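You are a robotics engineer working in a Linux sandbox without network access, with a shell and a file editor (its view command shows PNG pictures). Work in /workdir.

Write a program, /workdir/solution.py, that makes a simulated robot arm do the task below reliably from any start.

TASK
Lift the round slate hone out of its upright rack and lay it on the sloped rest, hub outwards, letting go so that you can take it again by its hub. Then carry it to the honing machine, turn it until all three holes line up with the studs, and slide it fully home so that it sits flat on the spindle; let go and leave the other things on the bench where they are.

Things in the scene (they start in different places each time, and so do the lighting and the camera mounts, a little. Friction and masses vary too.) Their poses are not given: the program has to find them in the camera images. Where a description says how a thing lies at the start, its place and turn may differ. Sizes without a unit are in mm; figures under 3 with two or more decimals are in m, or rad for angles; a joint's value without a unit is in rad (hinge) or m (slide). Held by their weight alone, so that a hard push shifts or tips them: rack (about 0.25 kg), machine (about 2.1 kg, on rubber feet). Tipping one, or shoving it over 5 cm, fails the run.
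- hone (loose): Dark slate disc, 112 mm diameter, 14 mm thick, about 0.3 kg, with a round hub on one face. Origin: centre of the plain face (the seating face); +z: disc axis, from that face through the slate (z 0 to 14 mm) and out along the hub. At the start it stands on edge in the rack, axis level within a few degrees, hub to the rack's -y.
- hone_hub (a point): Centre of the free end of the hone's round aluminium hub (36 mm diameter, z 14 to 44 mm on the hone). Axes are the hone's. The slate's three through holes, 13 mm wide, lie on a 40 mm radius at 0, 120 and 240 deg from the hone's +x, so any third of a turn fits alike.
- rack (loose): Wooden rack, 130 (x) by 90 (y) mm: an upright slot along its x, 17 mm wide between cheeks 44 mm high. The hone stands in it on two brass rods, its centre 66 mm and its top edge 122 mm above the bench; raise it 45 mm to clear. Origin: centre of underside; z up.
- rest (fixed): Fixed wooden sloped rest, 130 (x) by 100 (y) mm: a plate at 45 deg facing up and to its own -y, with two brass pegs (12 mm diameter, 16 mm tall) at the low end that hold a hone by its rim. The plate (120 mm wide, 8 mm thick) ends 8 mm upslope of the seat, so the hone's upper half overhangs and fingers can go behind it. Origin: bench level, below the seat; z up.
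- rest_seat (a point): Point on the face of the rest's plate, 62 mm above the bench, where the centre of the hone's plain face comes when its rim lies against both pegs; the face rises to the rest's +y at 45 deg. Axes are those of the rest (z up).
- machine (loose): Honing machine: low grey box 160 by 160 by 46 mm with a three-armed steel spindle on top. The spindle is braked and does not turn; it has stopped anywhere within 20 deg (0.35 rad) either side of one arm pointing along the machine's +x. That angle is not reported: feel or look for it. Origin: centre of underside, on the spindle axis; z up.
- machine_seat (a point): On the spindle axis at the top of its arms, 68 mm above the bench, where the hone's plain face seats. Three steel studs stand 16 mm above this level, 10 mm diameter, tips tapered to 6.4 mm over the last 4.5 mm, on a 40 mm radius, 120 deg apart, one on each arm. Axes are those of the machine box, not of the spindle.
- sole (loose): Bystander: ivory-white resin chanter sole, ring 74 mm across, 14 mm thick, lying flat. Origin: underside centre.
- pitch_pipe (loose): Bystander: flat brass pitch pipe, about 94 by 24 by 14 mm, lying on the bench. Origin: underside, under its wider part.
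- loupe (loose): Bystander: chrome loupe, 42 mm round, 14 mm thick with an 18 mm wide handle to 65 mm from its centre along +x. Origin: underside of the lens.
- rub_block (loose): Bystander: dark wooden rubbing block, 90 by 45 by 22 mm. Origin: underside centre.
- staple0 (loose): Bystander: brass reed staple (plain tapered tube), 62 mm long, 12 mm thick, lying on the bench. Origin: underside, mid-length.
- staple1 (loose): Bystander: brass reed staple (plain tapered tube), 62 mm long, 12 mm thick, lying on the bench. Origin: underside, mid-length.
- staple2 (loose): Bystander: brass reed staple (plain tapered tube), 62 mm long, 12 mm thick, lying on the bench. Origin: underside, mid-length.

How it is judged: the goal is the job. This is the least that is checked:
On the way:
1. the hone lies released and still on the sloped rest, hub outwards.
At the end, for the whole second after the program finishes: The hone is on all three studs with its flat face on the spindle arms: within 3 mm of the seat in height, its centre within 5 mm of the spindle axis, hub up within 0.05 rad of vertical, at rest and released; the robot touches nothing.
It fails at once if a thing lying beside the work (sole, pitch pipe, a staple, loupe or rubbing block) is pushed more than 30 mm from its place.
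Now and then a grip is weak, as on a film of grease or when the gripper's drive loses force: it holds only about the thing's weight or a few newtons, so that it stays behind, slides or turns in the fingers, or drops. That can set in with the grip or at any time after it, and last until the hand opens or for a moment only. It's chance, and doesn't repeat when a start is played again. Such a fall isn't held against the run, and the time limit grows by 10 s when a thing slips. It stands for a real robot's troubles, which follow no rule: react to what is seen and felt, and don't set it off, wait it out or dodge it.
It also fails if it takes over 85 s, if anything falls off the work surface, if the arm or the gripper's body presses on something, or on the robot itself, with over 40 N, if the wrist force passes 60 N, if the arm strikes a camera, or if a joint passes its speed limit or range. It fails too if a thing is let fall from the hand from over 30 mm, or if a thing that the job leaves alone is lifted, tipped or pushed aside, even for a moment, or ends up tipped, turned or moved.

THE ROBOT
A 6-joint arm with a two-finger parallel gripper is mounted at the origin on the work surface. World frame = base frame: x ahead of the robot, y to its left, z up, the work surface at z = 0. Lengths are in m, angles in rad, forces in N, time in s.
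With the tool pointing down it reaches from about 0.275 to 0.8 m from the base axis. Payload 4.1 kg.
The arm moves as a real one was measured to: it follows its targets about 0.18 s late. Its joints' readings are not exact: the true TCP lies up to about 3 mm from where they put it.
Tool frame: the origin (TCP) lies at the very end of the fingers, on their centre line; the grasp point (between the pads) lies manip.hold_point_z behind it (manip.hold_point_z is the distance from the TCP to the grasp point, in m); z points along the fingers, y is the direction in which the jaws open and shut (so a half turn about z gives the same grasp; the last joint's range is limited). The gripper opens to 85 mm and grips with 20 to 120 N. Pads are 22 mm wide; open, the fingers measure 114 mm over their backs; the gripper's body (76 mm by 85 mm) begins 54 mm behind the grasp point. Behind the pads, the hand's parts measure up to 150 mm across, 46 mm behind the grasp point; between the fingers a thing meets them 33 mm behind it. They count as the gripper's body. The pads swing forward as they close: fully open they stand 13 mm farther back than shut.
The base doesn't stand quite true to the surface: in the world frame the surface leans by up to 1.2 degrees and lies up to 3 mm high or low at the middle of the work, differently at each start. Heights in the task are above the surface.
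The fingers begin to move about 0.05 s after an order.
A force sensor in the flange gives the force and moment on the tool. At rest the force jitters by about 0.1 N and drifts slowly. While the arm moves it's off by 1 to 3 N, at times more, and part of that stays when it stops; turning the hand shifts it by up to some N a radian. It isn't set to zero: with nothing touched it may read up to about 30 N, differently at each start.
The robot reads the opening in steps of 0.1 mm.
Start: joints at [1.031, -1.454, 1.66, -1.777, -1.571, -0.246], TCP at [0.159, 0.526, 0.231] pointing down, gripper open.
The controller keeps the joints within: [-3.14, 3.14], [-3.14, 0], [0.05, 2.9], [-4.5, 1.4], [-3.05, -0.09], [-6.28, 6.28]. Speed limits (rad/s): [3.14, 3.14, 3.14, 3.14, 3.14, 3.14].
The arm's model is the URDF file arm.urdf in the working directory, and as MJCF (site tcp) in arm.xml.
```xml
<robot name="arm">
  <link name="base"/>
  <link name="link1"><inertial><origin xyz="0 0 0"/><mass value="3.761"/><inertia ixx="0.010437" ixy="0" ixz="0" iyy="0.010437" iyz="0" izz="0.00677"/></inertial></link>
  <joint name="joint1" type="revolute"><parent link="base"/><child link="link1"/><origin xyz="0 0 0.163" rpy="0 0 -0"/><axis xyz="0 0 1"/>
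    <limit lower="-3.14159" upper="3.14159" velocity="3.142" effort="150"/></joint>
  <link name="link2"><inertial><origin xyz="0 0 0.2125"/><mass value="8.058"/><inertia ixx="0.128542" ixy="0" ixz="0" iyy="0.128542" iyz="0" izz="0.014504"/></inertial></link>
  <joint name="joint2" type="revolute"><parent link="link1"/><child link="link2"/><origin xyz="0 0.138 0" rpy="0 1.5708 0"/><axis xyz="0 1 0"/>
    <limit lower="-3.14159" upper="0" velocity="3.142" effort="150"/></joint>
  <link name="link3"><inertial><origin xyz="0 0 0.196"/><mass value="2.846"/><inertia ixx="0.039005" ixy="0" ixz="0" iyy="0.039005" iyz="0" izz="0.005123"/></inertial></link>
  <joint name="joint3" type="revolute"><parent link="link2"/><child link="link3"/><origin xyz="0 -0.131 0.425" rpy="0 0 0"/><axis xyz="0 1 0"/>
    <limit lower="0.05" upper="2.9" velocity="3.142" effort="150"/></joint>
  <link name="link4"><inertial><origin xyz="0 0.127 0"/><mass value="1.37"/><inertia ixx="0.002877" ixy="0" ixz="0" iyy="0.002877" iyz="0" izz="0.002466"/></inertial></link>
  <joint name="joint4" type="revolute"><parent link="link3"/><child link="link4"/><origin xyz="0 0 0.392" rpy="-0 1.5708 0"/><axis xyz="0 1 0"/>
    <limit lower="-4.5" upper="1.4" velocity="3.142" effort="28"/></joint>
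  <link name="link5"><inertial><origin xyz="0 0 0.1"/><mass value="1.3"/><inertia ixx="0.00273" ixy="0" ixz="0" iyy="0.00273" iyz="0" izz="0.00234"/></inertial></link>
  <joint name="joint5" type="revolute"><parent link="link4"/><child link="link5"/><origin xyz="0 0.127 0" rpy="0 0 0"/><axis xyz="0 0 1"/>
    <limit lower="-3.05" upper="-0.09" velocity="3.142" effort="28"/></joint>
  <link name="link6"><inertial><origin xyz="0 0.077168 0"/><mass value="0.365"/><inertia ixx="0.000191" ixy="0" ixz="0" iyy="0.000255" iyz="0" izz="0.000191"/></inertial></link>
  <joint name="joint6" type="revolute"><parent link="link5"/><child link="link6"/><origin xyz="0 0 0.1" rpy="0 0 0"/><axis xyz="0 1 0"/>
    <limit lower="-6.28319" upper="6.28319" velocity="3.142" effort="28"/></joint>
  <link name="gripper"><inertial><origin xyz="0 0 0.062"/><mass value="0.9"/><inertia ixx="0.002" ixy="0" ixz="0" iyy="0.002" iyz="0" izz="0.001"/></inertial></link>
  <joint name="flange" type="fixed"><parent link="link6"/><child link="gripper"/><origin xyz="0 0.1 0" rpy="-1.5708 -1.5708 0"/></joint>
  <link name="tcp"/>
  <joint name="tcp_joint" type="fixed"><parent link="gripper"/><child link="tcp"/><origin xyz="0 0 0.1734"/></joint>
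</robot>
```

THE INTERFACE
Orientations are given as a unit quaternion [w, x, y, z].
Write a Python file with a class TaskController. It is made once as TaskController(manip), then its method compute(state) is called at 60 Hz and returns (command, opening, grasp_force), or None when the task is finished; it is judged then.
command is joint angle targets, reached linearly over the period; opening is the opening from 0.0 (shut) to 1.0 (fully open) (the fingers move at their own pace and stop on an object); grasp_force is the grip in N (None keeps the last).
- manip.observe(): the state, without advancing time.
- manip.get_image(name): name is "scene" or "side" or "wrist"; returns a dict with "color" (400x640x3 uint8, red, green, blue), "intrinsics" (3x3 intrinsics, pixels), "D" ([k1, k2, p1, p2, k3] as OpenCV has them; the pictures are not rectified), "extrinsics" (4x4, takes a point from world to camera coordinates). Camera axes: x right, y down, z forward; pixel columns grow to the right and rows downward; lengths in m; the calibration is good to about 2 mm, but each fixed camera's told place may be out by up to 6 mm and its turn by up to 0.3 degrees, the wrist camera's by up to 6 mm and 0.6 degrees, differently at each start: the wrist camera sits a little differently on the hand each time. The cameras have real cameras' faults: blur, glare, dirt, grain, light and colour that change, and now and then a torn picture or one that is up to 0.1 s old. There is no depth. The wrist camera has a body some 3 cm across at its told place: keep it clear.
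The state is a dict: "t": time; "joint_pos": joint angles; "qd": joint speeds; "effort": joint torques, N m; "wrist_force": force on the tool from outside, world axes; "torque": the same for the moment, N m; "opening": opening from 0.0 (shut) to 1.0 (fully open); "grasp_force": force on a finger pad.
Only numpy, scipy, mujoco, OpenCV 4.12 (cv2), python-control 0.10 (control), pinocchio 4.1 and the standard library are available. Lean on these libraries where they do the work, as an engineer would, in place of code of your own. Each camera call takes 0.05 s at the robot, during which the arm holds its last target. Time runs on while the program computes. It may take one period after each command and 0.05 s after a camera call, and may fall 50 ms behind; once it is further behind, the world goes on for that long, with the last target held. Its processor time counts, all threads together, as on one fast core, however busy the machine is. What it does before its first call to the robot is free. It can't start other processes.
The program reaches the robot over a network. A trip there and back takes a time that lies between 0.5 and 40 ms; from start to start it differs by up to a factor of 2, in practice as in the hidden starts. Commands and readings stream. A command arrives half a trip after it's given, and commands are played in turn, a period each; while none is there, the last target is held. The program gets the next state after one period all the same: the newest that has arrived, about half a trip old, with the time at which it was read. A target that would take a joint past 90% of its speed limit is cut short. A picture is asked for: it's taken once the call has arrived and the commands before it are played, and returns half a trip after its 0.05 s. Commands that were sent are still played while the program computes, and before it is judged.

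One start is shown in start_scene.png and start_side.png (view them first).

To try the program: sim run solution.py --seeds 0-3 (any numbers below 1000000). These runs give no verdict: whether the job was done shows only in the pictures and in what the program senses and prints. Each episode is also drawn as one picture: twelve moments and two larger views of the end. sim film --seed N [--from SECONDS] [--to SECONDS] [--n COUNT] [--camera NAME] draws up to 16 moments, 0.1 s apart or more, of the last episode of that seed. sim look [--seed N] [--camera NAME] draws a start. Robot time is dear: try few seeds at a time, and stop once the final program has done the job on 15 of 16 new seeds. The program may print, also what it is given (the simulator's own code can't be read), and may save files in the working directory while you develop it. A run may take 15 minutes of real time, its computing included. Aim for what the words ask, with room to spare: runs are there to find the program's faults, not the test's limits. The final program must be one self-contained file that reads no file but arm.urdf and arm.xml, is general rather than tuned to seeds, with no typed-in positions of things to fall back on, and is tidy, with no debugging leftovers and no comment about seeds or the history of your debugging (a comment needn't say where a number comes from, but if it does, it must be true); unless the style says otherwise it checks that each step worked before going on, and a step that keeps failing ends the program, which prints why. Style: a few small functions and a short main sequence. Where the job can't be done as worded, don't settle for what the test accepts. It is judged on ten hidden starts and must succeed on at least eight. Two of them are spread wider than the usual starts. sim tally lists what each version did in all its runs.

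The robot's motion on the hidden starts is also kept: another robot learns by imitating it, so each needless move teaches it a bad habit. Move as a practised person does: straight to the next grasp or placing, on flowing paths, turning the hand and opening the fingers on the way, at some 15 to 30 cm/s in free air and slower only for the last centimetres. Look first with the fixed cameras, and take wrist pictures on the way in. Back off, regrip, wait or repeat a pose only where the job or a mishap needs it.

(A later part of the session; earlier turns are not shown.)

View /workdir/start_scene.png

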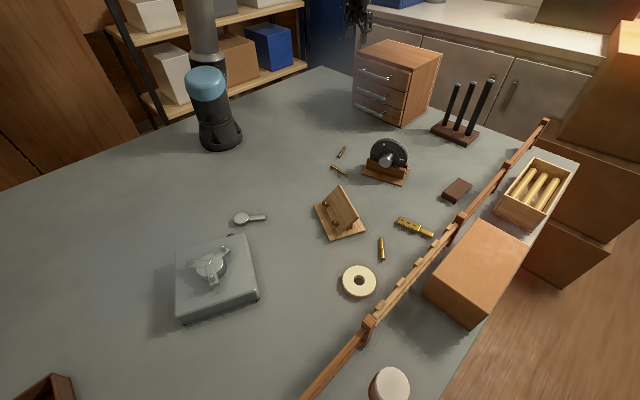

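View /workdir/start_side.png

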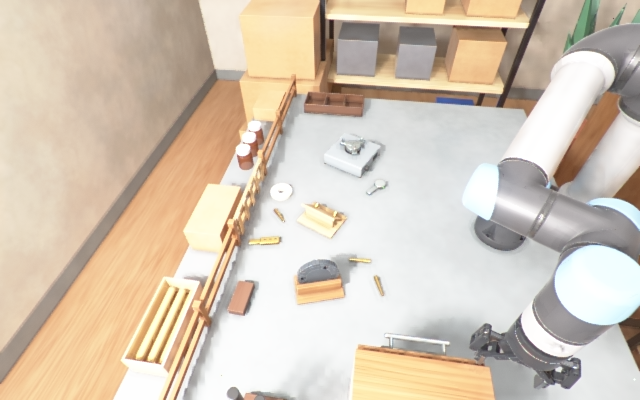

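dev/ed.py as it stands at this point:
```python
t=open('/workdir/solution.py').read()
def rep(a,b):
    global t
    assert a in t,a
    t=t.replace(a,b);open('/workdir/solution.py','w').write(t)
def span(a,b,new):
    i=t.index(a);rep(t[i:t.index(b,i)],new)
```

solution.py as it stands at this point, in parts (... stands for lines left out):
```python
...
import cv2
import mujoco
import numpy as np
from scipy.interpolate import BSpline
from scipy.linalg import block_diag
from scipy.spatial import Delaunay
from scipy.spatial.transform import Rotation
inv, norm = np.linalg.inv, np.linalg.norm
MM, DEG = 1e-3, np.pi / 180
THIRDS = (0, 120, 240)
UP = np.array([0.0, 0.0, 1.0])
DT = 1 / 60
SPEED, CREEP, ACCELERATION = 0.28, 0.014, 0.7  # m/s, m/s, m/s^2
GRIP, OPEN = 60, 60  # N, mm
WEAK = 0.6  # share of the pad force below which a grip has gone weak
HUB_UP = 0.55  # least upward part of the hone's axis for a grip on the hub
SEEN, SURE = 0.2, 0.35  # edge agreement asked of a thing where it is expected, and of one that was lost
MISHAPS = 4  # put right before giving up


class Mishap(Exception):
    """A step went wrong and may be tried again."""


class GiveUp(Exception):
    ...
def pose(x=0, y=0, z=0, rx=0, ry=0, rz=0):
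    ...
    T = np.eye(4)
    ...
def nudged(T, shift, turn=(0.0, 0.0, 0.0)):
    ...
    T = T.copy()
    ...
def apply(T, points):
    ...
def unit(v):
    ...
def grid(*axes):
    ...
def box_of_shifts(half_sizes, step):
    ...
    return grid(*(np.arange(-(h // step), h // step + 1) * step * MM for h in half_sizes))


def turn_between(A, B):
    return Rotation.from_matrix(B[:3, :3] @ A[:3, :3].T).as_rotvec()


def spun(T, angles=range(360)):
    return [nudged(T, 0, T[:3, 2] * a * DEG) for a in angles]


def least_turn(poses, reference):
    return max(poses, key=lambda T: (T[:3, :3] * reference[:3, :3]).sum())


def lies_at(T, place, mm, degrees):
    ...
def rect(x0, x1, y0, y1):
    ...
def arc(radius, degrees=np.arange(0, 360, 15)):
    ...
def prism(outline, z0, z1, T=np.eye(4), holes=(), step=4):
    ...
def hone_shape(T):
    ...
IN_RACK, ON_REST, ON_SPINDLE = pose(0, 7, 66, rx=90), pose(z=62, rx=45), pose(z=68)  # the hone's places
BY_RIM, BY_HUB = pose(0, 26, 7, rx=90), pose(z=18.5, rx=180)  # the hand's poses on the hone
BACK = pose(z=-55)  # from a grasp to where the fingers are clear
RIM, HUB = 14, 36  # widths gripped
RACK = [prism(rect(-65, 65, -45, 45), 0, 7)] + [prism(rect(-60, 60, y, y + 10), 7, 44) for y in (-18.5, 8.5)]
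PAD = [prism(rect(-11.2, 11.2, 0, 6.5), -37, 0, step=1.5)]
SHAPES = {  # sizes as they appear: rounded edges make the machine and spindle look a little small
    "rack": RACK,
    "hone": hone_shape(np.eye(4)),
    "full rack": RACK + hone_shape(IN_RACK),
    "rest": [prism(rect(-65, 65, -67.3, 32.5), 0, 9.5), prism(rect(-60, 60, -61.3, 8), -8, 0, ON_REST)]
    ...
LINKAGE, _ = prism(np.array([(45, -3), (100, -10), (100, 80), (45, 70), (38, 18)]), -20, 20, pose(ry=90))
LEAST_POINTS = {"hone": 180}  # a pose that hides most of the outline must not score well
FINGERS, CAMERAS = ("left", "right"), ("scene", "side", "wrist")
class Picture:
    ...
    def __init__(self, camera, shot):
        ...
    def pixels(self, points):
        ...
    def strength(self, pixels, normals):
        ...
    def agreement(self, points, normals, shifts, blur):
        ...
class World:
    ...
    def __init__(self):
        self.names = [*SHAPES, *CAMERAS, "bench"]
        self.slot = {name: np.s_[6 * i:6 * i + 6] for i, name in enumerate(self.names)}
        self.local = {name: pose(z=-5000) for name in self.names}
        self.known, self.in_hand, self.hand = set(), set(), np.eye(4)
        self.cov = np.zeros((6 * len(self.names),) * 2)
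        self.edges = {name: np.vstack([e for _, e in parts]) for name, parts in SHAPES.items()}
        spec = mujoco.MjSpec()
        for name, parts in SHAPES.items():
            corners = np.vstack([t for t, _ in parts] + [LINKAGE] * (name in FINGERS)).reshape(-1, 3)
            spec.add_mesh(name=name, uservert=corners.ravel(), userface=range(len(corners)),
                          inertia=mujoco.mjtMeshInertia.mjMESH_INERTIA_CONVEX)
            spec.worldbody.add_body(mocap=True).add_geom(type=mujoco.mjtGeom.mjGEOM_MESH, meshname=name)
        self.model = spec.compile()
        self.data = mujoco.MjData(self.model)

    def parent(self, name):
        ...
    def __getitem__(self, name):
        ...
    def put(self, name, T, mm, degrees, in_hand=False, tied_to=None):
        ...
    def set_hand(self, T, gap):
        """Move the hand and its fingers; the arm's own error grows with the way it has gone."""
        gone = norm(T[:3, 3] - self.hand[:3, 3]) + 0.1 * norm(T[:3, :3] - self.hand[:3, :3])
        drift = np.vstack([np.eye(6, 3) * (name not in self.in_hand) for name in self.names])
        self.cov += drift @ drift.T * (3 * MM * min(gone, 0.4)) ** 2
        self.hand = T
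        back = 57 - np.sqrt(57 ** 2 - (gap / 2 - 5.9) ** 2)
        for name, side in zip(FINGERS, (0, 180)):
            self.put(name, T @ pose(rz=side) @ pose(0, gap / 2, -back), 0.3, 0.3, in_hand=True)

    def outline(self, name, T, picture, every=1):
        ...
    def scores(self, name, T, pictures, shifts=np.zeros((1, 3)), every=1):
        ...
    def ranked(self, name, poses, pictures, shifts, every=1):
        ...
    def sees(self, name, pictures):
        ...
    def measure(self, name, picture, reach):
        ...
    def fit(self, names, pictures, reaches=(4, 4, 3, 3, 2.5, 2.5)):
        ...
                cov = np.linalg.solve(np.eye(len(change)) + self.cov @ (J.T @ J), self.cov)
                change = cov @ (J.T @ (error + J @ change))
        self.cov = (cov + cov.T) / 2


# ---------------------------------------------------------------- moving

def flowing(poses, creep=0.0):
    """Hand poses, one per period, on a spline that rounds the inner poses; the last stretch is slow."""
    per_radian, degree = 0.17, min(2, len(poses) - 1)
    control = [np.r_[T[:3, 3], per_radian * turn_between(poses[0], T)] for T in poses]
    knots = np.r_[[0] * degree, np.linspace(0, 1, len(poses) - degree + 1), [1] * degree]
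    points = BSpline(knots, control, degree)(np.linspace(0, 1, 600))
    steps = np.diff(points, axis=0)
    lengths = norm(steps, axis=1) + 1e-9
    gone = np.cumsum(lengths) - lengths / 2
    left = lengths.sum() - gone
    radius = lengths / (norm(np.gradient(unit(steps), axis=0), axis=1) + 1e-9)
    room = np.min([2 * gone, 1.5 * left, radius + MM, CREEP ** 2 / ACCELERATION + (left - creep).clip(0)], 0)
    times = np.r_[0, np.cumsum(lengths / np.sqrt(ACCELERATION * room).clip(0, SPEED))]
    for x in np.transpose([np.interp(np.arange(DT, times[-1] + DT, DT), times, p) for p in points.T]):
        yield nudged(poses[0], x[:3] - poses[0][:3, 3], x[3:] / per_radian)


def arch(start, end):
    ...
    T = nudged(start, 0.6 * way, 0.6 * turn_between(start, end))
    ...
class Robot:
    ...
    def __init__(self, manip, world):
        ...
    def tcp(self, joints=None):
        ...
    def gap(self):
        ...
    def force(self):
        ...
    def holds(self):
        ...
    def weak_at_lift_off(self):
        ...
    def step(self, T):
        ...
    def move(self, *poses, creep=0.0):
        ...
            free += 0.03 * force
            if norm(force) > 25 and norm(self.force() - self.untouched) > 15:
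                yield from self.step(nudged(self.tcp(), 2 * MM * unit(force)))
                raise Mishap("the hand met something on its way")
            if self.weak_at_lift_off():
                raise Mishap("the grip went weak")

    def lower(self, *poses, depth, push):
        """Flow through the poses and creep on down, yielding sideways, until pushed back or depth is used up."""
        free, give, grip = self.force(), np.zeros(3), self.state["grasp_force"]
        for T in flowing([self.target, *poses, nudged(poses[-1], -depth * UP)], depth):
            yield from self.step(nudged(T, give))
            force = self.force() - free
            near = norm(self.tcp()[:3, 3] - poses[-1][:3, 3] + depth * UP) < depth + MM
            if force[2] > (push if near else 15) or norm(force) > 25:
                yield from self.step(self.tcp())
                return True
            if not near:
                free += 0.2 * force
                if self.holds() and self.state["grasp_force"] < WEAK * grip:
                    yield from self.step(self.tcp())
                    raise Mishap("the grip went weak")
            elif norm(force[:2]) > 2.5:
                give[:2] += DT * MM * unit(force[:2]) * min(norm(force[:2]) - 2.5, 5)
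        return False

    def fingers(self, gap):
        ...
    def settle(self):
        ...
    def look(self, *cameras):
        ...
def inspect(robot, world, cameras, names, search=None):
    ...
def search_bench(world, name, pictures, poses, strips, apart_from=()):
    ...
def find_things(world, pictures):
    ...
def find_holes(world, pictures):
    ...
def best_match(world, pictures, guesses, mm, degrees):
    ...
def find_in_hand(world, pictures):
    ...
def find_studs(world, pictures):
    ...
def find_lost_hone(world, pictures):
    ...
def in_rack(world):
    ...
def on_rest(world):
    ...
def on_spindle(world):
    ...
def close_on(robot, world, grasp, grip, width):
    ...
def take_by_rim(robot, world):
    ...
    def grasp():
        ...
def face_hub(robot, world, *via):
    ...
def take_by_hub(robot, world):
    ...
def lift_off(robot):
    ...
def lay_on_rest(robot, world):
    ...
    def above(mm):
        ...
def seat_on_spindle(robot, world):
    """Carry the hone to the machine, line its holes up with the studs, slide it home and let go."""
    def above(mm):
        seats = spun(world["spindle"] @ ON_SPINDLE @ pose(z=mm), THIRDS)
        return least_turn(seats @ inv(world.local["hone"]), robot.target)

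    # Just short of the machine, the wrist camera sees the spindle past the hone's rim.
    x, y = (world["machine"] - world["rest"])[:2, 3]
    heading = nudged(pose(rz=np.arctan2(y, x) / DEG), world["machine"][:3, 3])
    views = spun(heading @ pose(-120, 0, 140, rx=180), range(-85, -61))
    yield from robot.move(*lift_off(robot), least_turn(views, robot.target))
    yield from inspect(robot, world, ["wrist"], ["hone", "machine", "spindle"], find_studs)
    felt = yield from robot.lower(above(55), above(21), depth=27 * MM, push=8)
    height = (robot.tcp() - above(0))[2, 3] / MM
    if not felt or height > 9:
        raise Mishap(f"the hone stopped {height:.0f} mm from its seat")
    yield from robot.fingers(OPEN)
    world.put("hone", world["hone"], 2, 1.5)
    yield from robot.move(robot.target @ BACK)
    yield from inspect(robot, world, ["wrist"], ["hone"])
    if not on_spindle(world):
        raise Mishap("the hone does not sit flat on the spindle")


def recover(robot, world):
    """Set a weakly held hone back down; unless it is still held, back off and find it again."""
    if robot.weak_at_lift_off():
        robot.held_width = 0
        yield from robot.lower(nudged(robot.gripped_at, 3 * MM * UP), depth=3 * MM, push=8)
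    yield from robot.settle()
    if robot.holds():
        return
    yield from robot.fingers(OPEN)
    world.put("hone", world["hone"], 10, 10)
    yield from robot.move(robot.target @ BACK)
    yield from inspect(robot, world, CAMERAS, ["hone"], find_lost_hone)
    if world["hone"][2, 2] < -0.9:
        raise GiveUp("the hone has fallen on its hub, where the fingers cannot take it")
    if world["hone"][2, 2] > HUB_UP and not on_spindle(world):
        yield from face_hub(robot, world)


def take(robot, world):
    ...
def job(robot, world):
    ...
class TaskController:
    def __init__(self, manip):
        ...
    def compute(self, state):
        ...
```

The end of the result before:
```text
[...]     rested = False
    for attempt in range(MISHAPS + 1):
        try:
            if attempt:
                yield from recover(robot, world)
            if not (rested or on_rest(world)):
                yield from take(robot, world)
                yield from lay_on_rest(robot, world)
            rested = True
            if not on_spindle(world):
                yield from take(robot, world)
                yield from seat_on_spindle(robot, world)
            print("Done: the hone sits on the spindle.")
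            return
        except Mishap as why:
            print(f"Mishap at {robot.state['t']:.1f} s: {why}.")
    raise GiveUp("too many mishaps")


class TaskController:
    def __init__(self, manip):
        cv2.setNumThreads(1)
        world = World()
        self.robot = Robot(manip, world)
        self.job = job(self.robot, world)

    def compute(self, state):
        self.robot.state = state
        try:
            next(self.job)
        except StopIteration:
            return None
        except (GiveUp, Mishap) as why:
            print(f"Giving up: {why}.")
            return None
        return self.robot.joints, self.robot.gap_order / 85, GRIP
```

```bash
cd /workdir/dev; python - <<'E'
from ed import *
rep('def flowing(poses, creep=0.0):','def flowing(poses, creep=0.0, speed=SPEED):')
rep('.clip(0, SPEED))]','.clip(0, speed))]')
rep('def lower(self, *poses, depth, push):','def lower(self, *poses, depth, push, speed=SPEED):')
rep('-depth * UP)], depth):','-depth * UP)], depth, speed):')
rep('depth=3 * MM, push=8)','depth=3 * MM, push=8, speed=2 * CREEP)')
rep('felt = yield from robot.lower(above(55)','yield from robot.lower(above(55)')
rep('if not felt or height > 9:','if height > 9:')
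rep('stopped {height:.0f} mm from its seat','stopped {height:.0f} mm above its seat')
rep('MISHAPS = 4','MISHAPS = 6')
rep('''def spun(T, angles=range(360)):
''','''def spun(T, angles=range(360)):
    """T turned about its own z axis by each angle in degrees."""
''')
rep('(gap / 2 - 5.9) ** 2)\n','(gap / 2 - 5.9) ** 2)  # the pads swing back as they open\n')
rep('for name in self.names}\n        self.known','for name in self.names}  # out of sight until found\n        self.known')
E
cd ..; sim run solution.py --seeds 100-107
```

```text
seed 100: ran (21.22 s, 1.12 s of it while the program computed)
  peaks (forces smoothed over 0.04 s; joint_speed as a share of its limit): {'wrist_N': 15.21, 'joint_speed': 0.47}
  printed:
    Done: the hone sits on the spindle.
seed 101: ran (25.51 s, 1.59 s of it while the program computed)
  peaks (forces smoothed over 0.04 s; joint_speed as a share of its limit): {'wrist_N': 15.11, 'joint_speed': 0.48}
  printed:
    Mishap at 5.7 s: the grip went weak.
    Done: the hone sits on the spindle.
seed 102: ran (20.92 s, 1.07 s of it while the program computed)
  peaks (forces smoothed over 0.04 s; joint_speed as a share of its limit): {'wrist_N': 16.03, 'joint_speed': 0.47}
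  printed:
    Done: the hone sits on the spindle.
seed 103: ran (20.15 s, 1.07 s of it while the program computed)
  peaks (forces smoothed over 0.04 s; joint_speed as a share of its limit): {'wrist_N': 13.76, 'joint_speed': 0.48}
  printed:
    Done: the hone sits on the spindle.
seed 104: ran (20.25 s, 1.19 s of it while the program computed)
  peaks (forces smoothed over 0.04 s; joint_speed as a share of its limit): {'wrist_N': 12.32, 'joint_speed': 0.47}
  printed:
    Done: the hone sits on the spindle.
seed 105: ran (26.49 s, 1.13 s of it while the program computed)
  peaks (forces smoothed over 0.04 s; joint_speed as a share of its limit): {'wrist_N': 37.58, 'joint_speed': 0.47}
  printed:
    Mishap at 12.9 s: the grip went weak.
    Done: the hone sits on the spindle.
seed 106: ran (20.96 s, 0.95 s of it while the program computed)
  peaks (forces smoothed over 0.04 s; joint_speed as a share of its limit): {'wrist_N': 13.77, 'joint_speed': 0.47}
  printed:
    Done: the hone sits on the spindle.
seed 107: ran (20.72 s, 0.88 s of it while the program computed)
  peaks (forces smoothed over 0.04 s; joint_speed as a share of its limit): {'wrist_N': 16.54, 'joint_speed': 0.47}
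  printed:
    Done: the hone sits on the spindle.
seed 100 drawn, picture: /workdir/pics/film_64_100.png
seed 101 drawn, picture: /workdir/pics/film_64_101.png
seed 102 drawn, picture: /workdir/pics/film_64_102.png
seed 103 drawn, picture: /workdir/pics/film_64_103.png
seed 104 drawn, picture: /workdir/pics/film_64_104.png
seed 105 drawn, picture: /workdir/pics/film_64_105.png
seed 106 drawn, picture: /workdir/pics/film_64_106.png
seed 107 drawn, picture: /workdir/pics/film_64_107.png
8 run
```

```bash
cd /workdir; cat > dev/ends.py <<'E'
import sys,glob,cv2,numpy as np,os
r=[]
for s in range(int(sys.argv[1]),int(sys.argv[2])+1):
    im=cv2.imread(max(glob.glob(f'pics/film_*_{s}.png'),key=os.path.getmtime))
    c=lambda i:cv2.resize(im[i//4*225:,i%4*300:][55:205,60:250],None,fx=1.6,fy=1.6,interpolation=cv2.INTER_CUBIC)
    r.append(np.hstack([c(0),c(11),im[805:1045,160:420]]))
cv2.imwrite('dev/ends.png',np.vstack([np.hstack(r[i:i+2]) for i in range(0,len(r),2)]))
E
python dev/ends.py 100 107; sim film --seed 105 --from 12.2 --to 15.2 --n 12 --camera wrist
```

View /workdir/dev/ends.png

```text
picture: /workdir/pics/part_0_105.png
```

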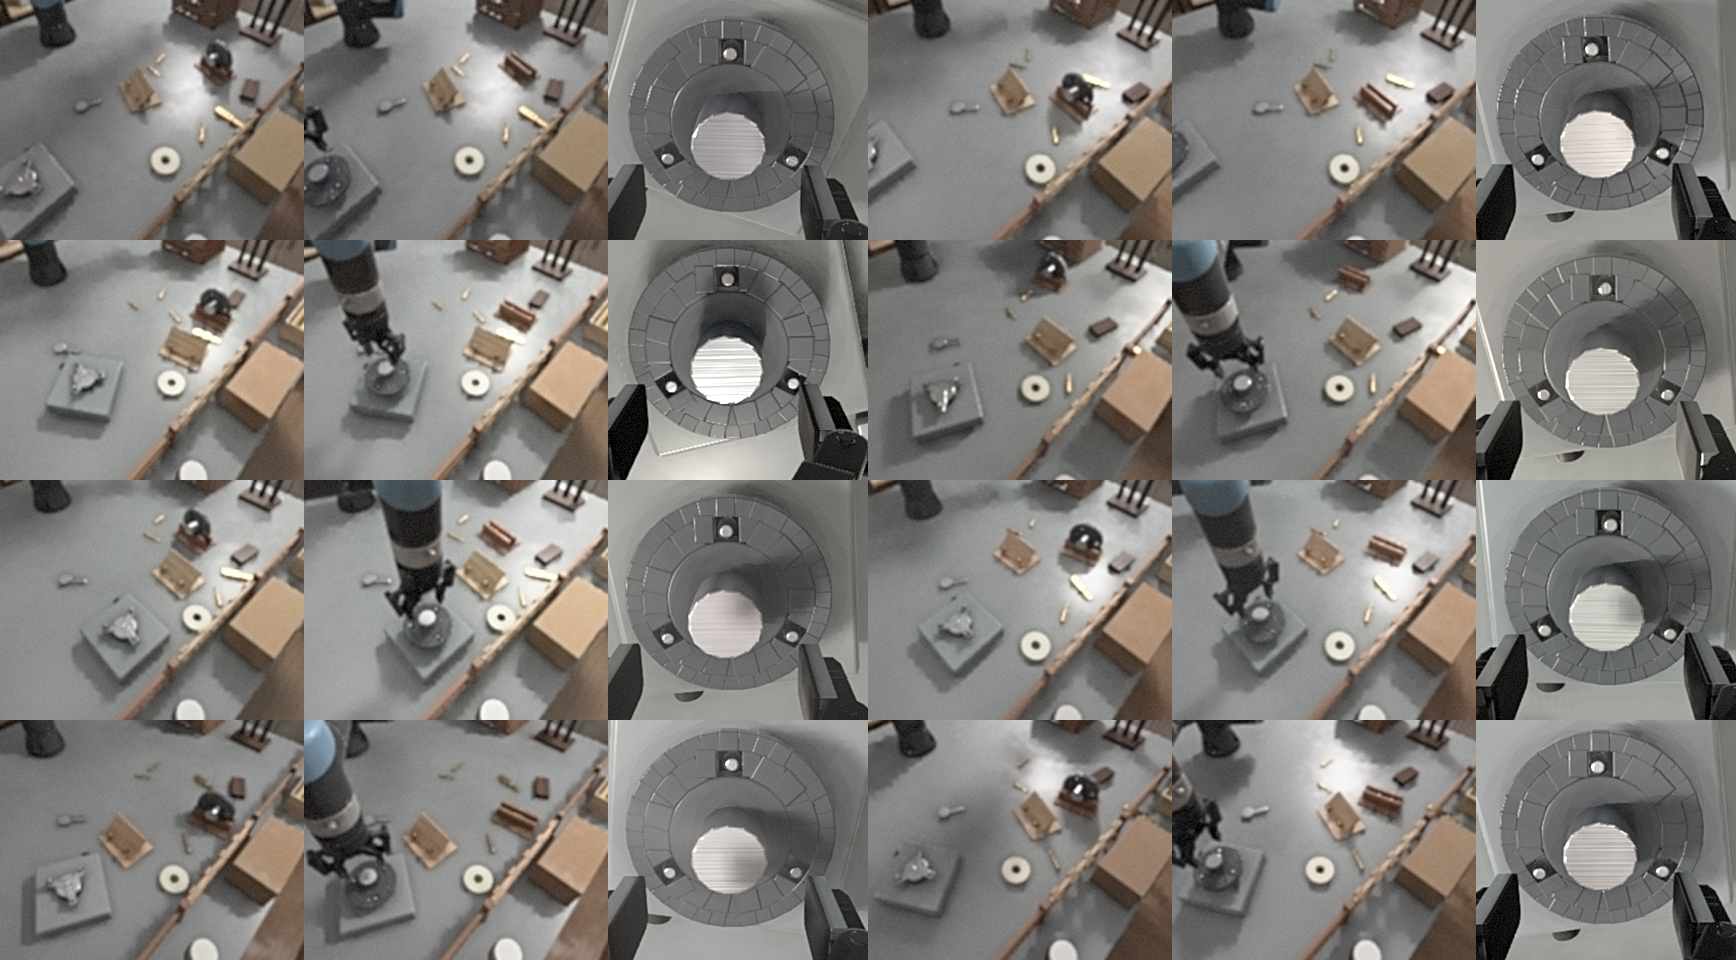

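View /workdir/pics/part_0_105.png

```bash
cd /workdir; sim run solution.py --seeds 108-115 | grep -v drawn; python dev/ends.py 108 115
```

View /workdir/dev/ends.png

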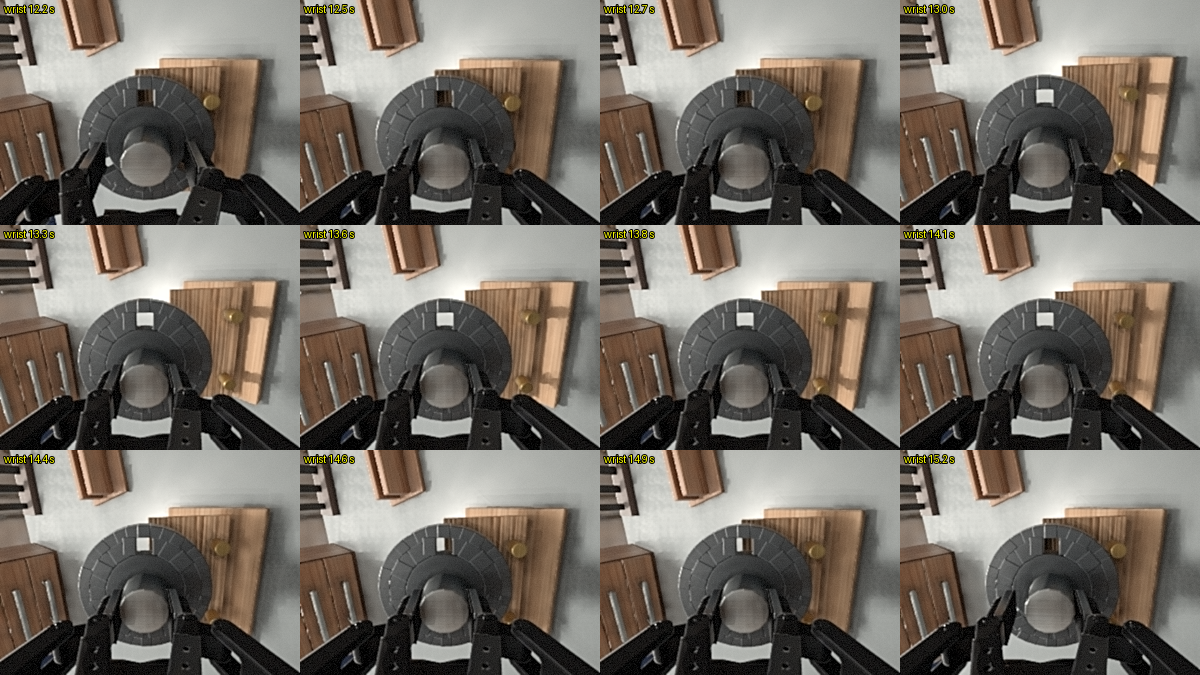

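```text
seed 108: ran (20.47 s, 0.97 s of it while the program computed)
  peaks (forces smoothed over 0.04 s; joint_speed as a share of its limit): {'wrist_N': 20.11, 'joint_speed': 0.47}
  printed:
    Done: the hone sits on the spindle.
seed 109: ran (22.07 s, 1.22 s of it while the program computed)
  peaks (forces smoothed over 0.04 s; joint_speed as a share of its limit): {'wrist_N': 19.35, 'joint_speed': 0.47}
  printed:
    Mishap at 7.4 s: the grip went weak.
    Done: the hone sits on the spindle.
seed 110: ran (19.91 s, 0.97 s of it while the program computed)
  peaks (forces smoothed over 0.04 s; joint_speed as a share of its limit): {'wrist_N': 14.38, 'joint_speed': 0.48}
  printed:
    Done: the hone sits on the spindle.
seed 111: ran (20.26 s, 1.0 s of it while the program computed)
  peaks (forces smoothed over 0.04 s; joint_speed as a share of its limit): {'wrist_N': 16.22, 'joint_speed': 0.47}
  printed:
    Done: the hone sits on the spindle.
seed 112: ran (20.68 s, 0.92 s of it while the program computed)
  peaks (forces smoothed over 0.04 s; joint_speed as a share of its limit): {'wrist_N': 18.7, 'joint_speed': 0.46}
  printed:
    Done: the hone sits on the spindle.
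seed 113: ran (20.13 s, 0.81 s of it while the program computed)
  peaks (forces smoothed over 0.04 s; joint_speed as a share of its limit): {'wrist_N': 14.31, 'joint_speed': 0.47}
  printed:
    Done: the hone sits on the spindle.
seed 114: ran (25.93 s, 1.52 s of it while the program computed)
  peaks (forces smoothed over 0.04 s; joint_speed as a share of its limit): {'wrist_N': 24.77, 'joint_speed': 0.48}
  printed:
    Mishap at 5.4 s: the grip went weak.
    Done: the hone sits on the spindle.
seed 115: ran (19.74 s, 0.97 s of it while the program computed)
  peaks (forces smoothed over 0.04 s; joint_speed as a share of its limit): {'wrist_N': 13.91, 'joint_speed': 0.47}
  printed:
    Done: the hone sits on the spindle.
8 run
```

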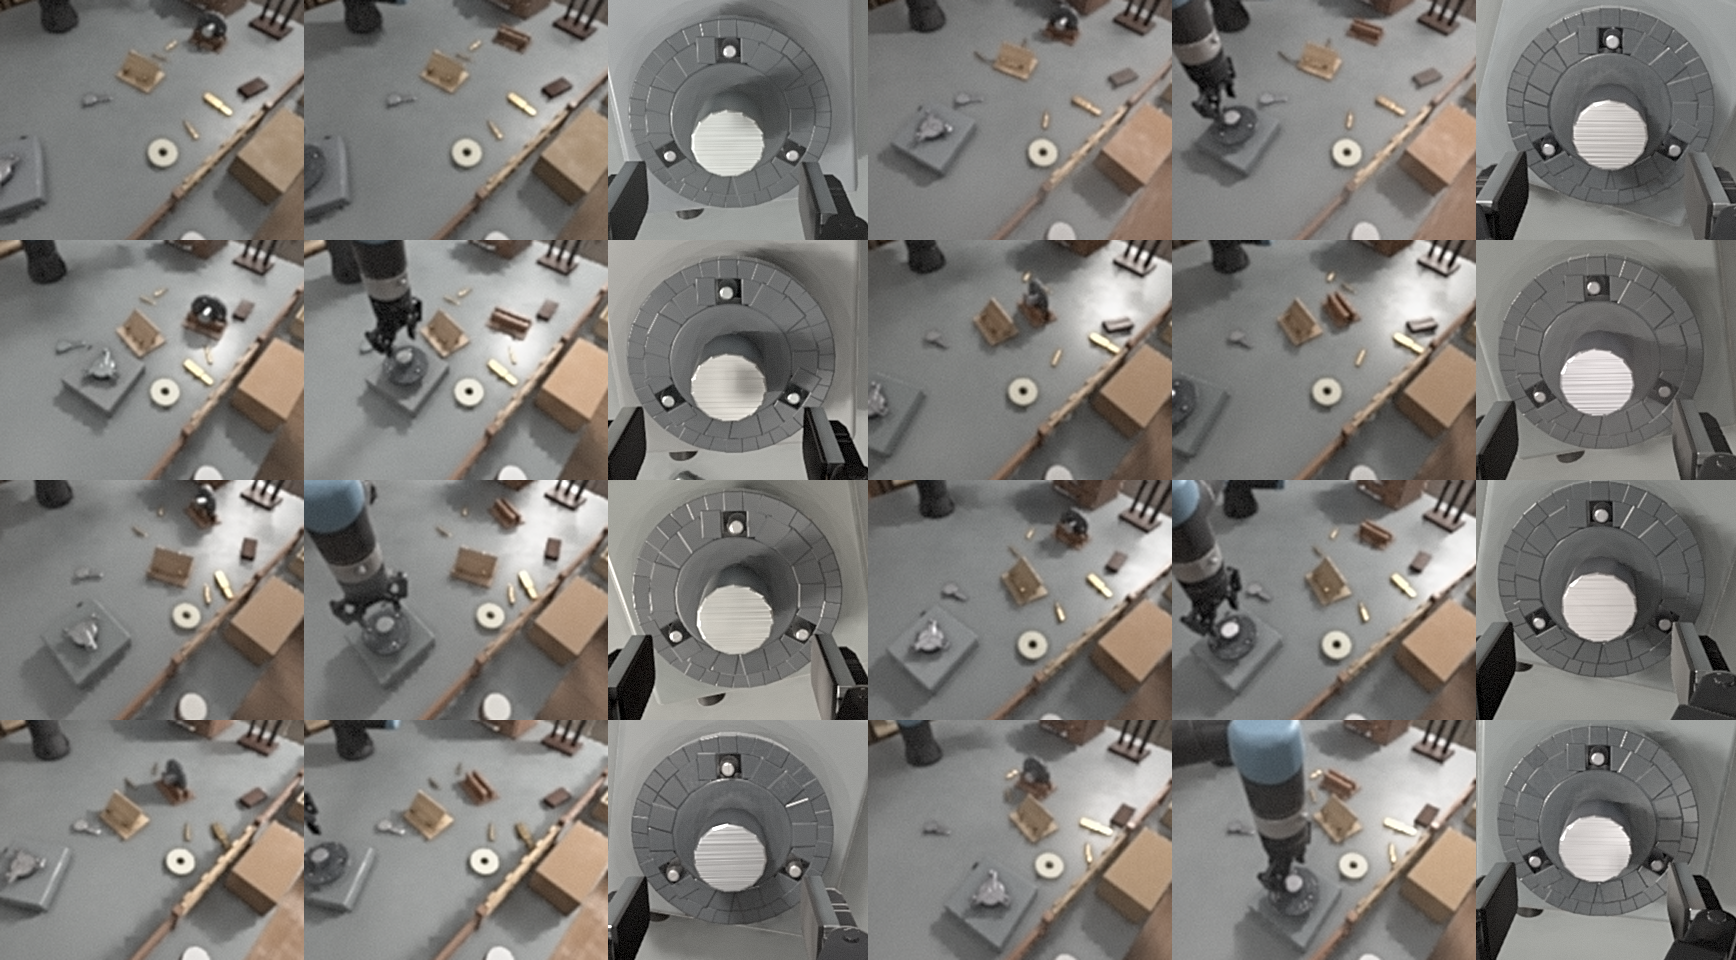

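```bash
cd /workdir; sim tally | tail -25; grep -n -i -E 'seed|pickle|debug|open\(' solution.py; wc -l solution.py
```

```text
version 1, dev/cap.py: 24 runs, on seeds 0-23; peak wrist force 0 N, highest fall 0 mm, largest shift of a thing to be left alone 0 mm
version 2, dev/survey.py: 1 runs, on seeds 2; peak wrist force 61 N, highest fall 0 mm, largest shift of a thing to be left alone 7 mm
version 3, dev/survey.py: 1 runs, on seeds 2; peak wrist force 2 N, highest fall 0 mm, largest shift of a thing to be left alone 0 mm
version 4, dev/dbg.py: 7 runs, on seeds 0-6; peak wrist force 22 N, highest fall 0 mm, largest shift of a thing to be left alone 8 mm
version 5, dev/dbg.py: 6 runs, on seeds 3-8; peak wrist force 25 N, highest fall 0 mm, largest shift of a thing to be left alone 0 mm
version 6, dev/dbg.py: 6 runs, on seeds 3,5,7,9,11-12; peak wrist force 20 N, highest fall 0 mm, largest shift of a thing to be left alone 0 mm
version 7, dev/dbg.py: 5 runs, on seeds 13-17; peak wrist force 68 N, highest fall 73 mm, largest shift of a thing to be left alone 15 mm
version 8, dev/dbg.py: 2 runs, on seeds 13,15; peak wrist force 15 N, highest fall 74 mm, largest shift of a thing to be left alone 6 mm
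version 9, dev/dbg.py: 3 runs, on seeds 18-20; peak wrist force 62 N, highest fall 73 mm, largest shift of a thing to be left alone 9 mm
version 10, dev/dbg.py: 1 runs, on seeds 20; peak wrist force 19 N, highest fall 14 mm, largest shift of a thing to be left alone 0 mm
version 11, solution.py as it stands: 16 runs, on seeds 100-115; peak wrist force 38 N, highest fall 0 mm, largest shift of a thing to be left alone 0 mm
712 solution.py
```

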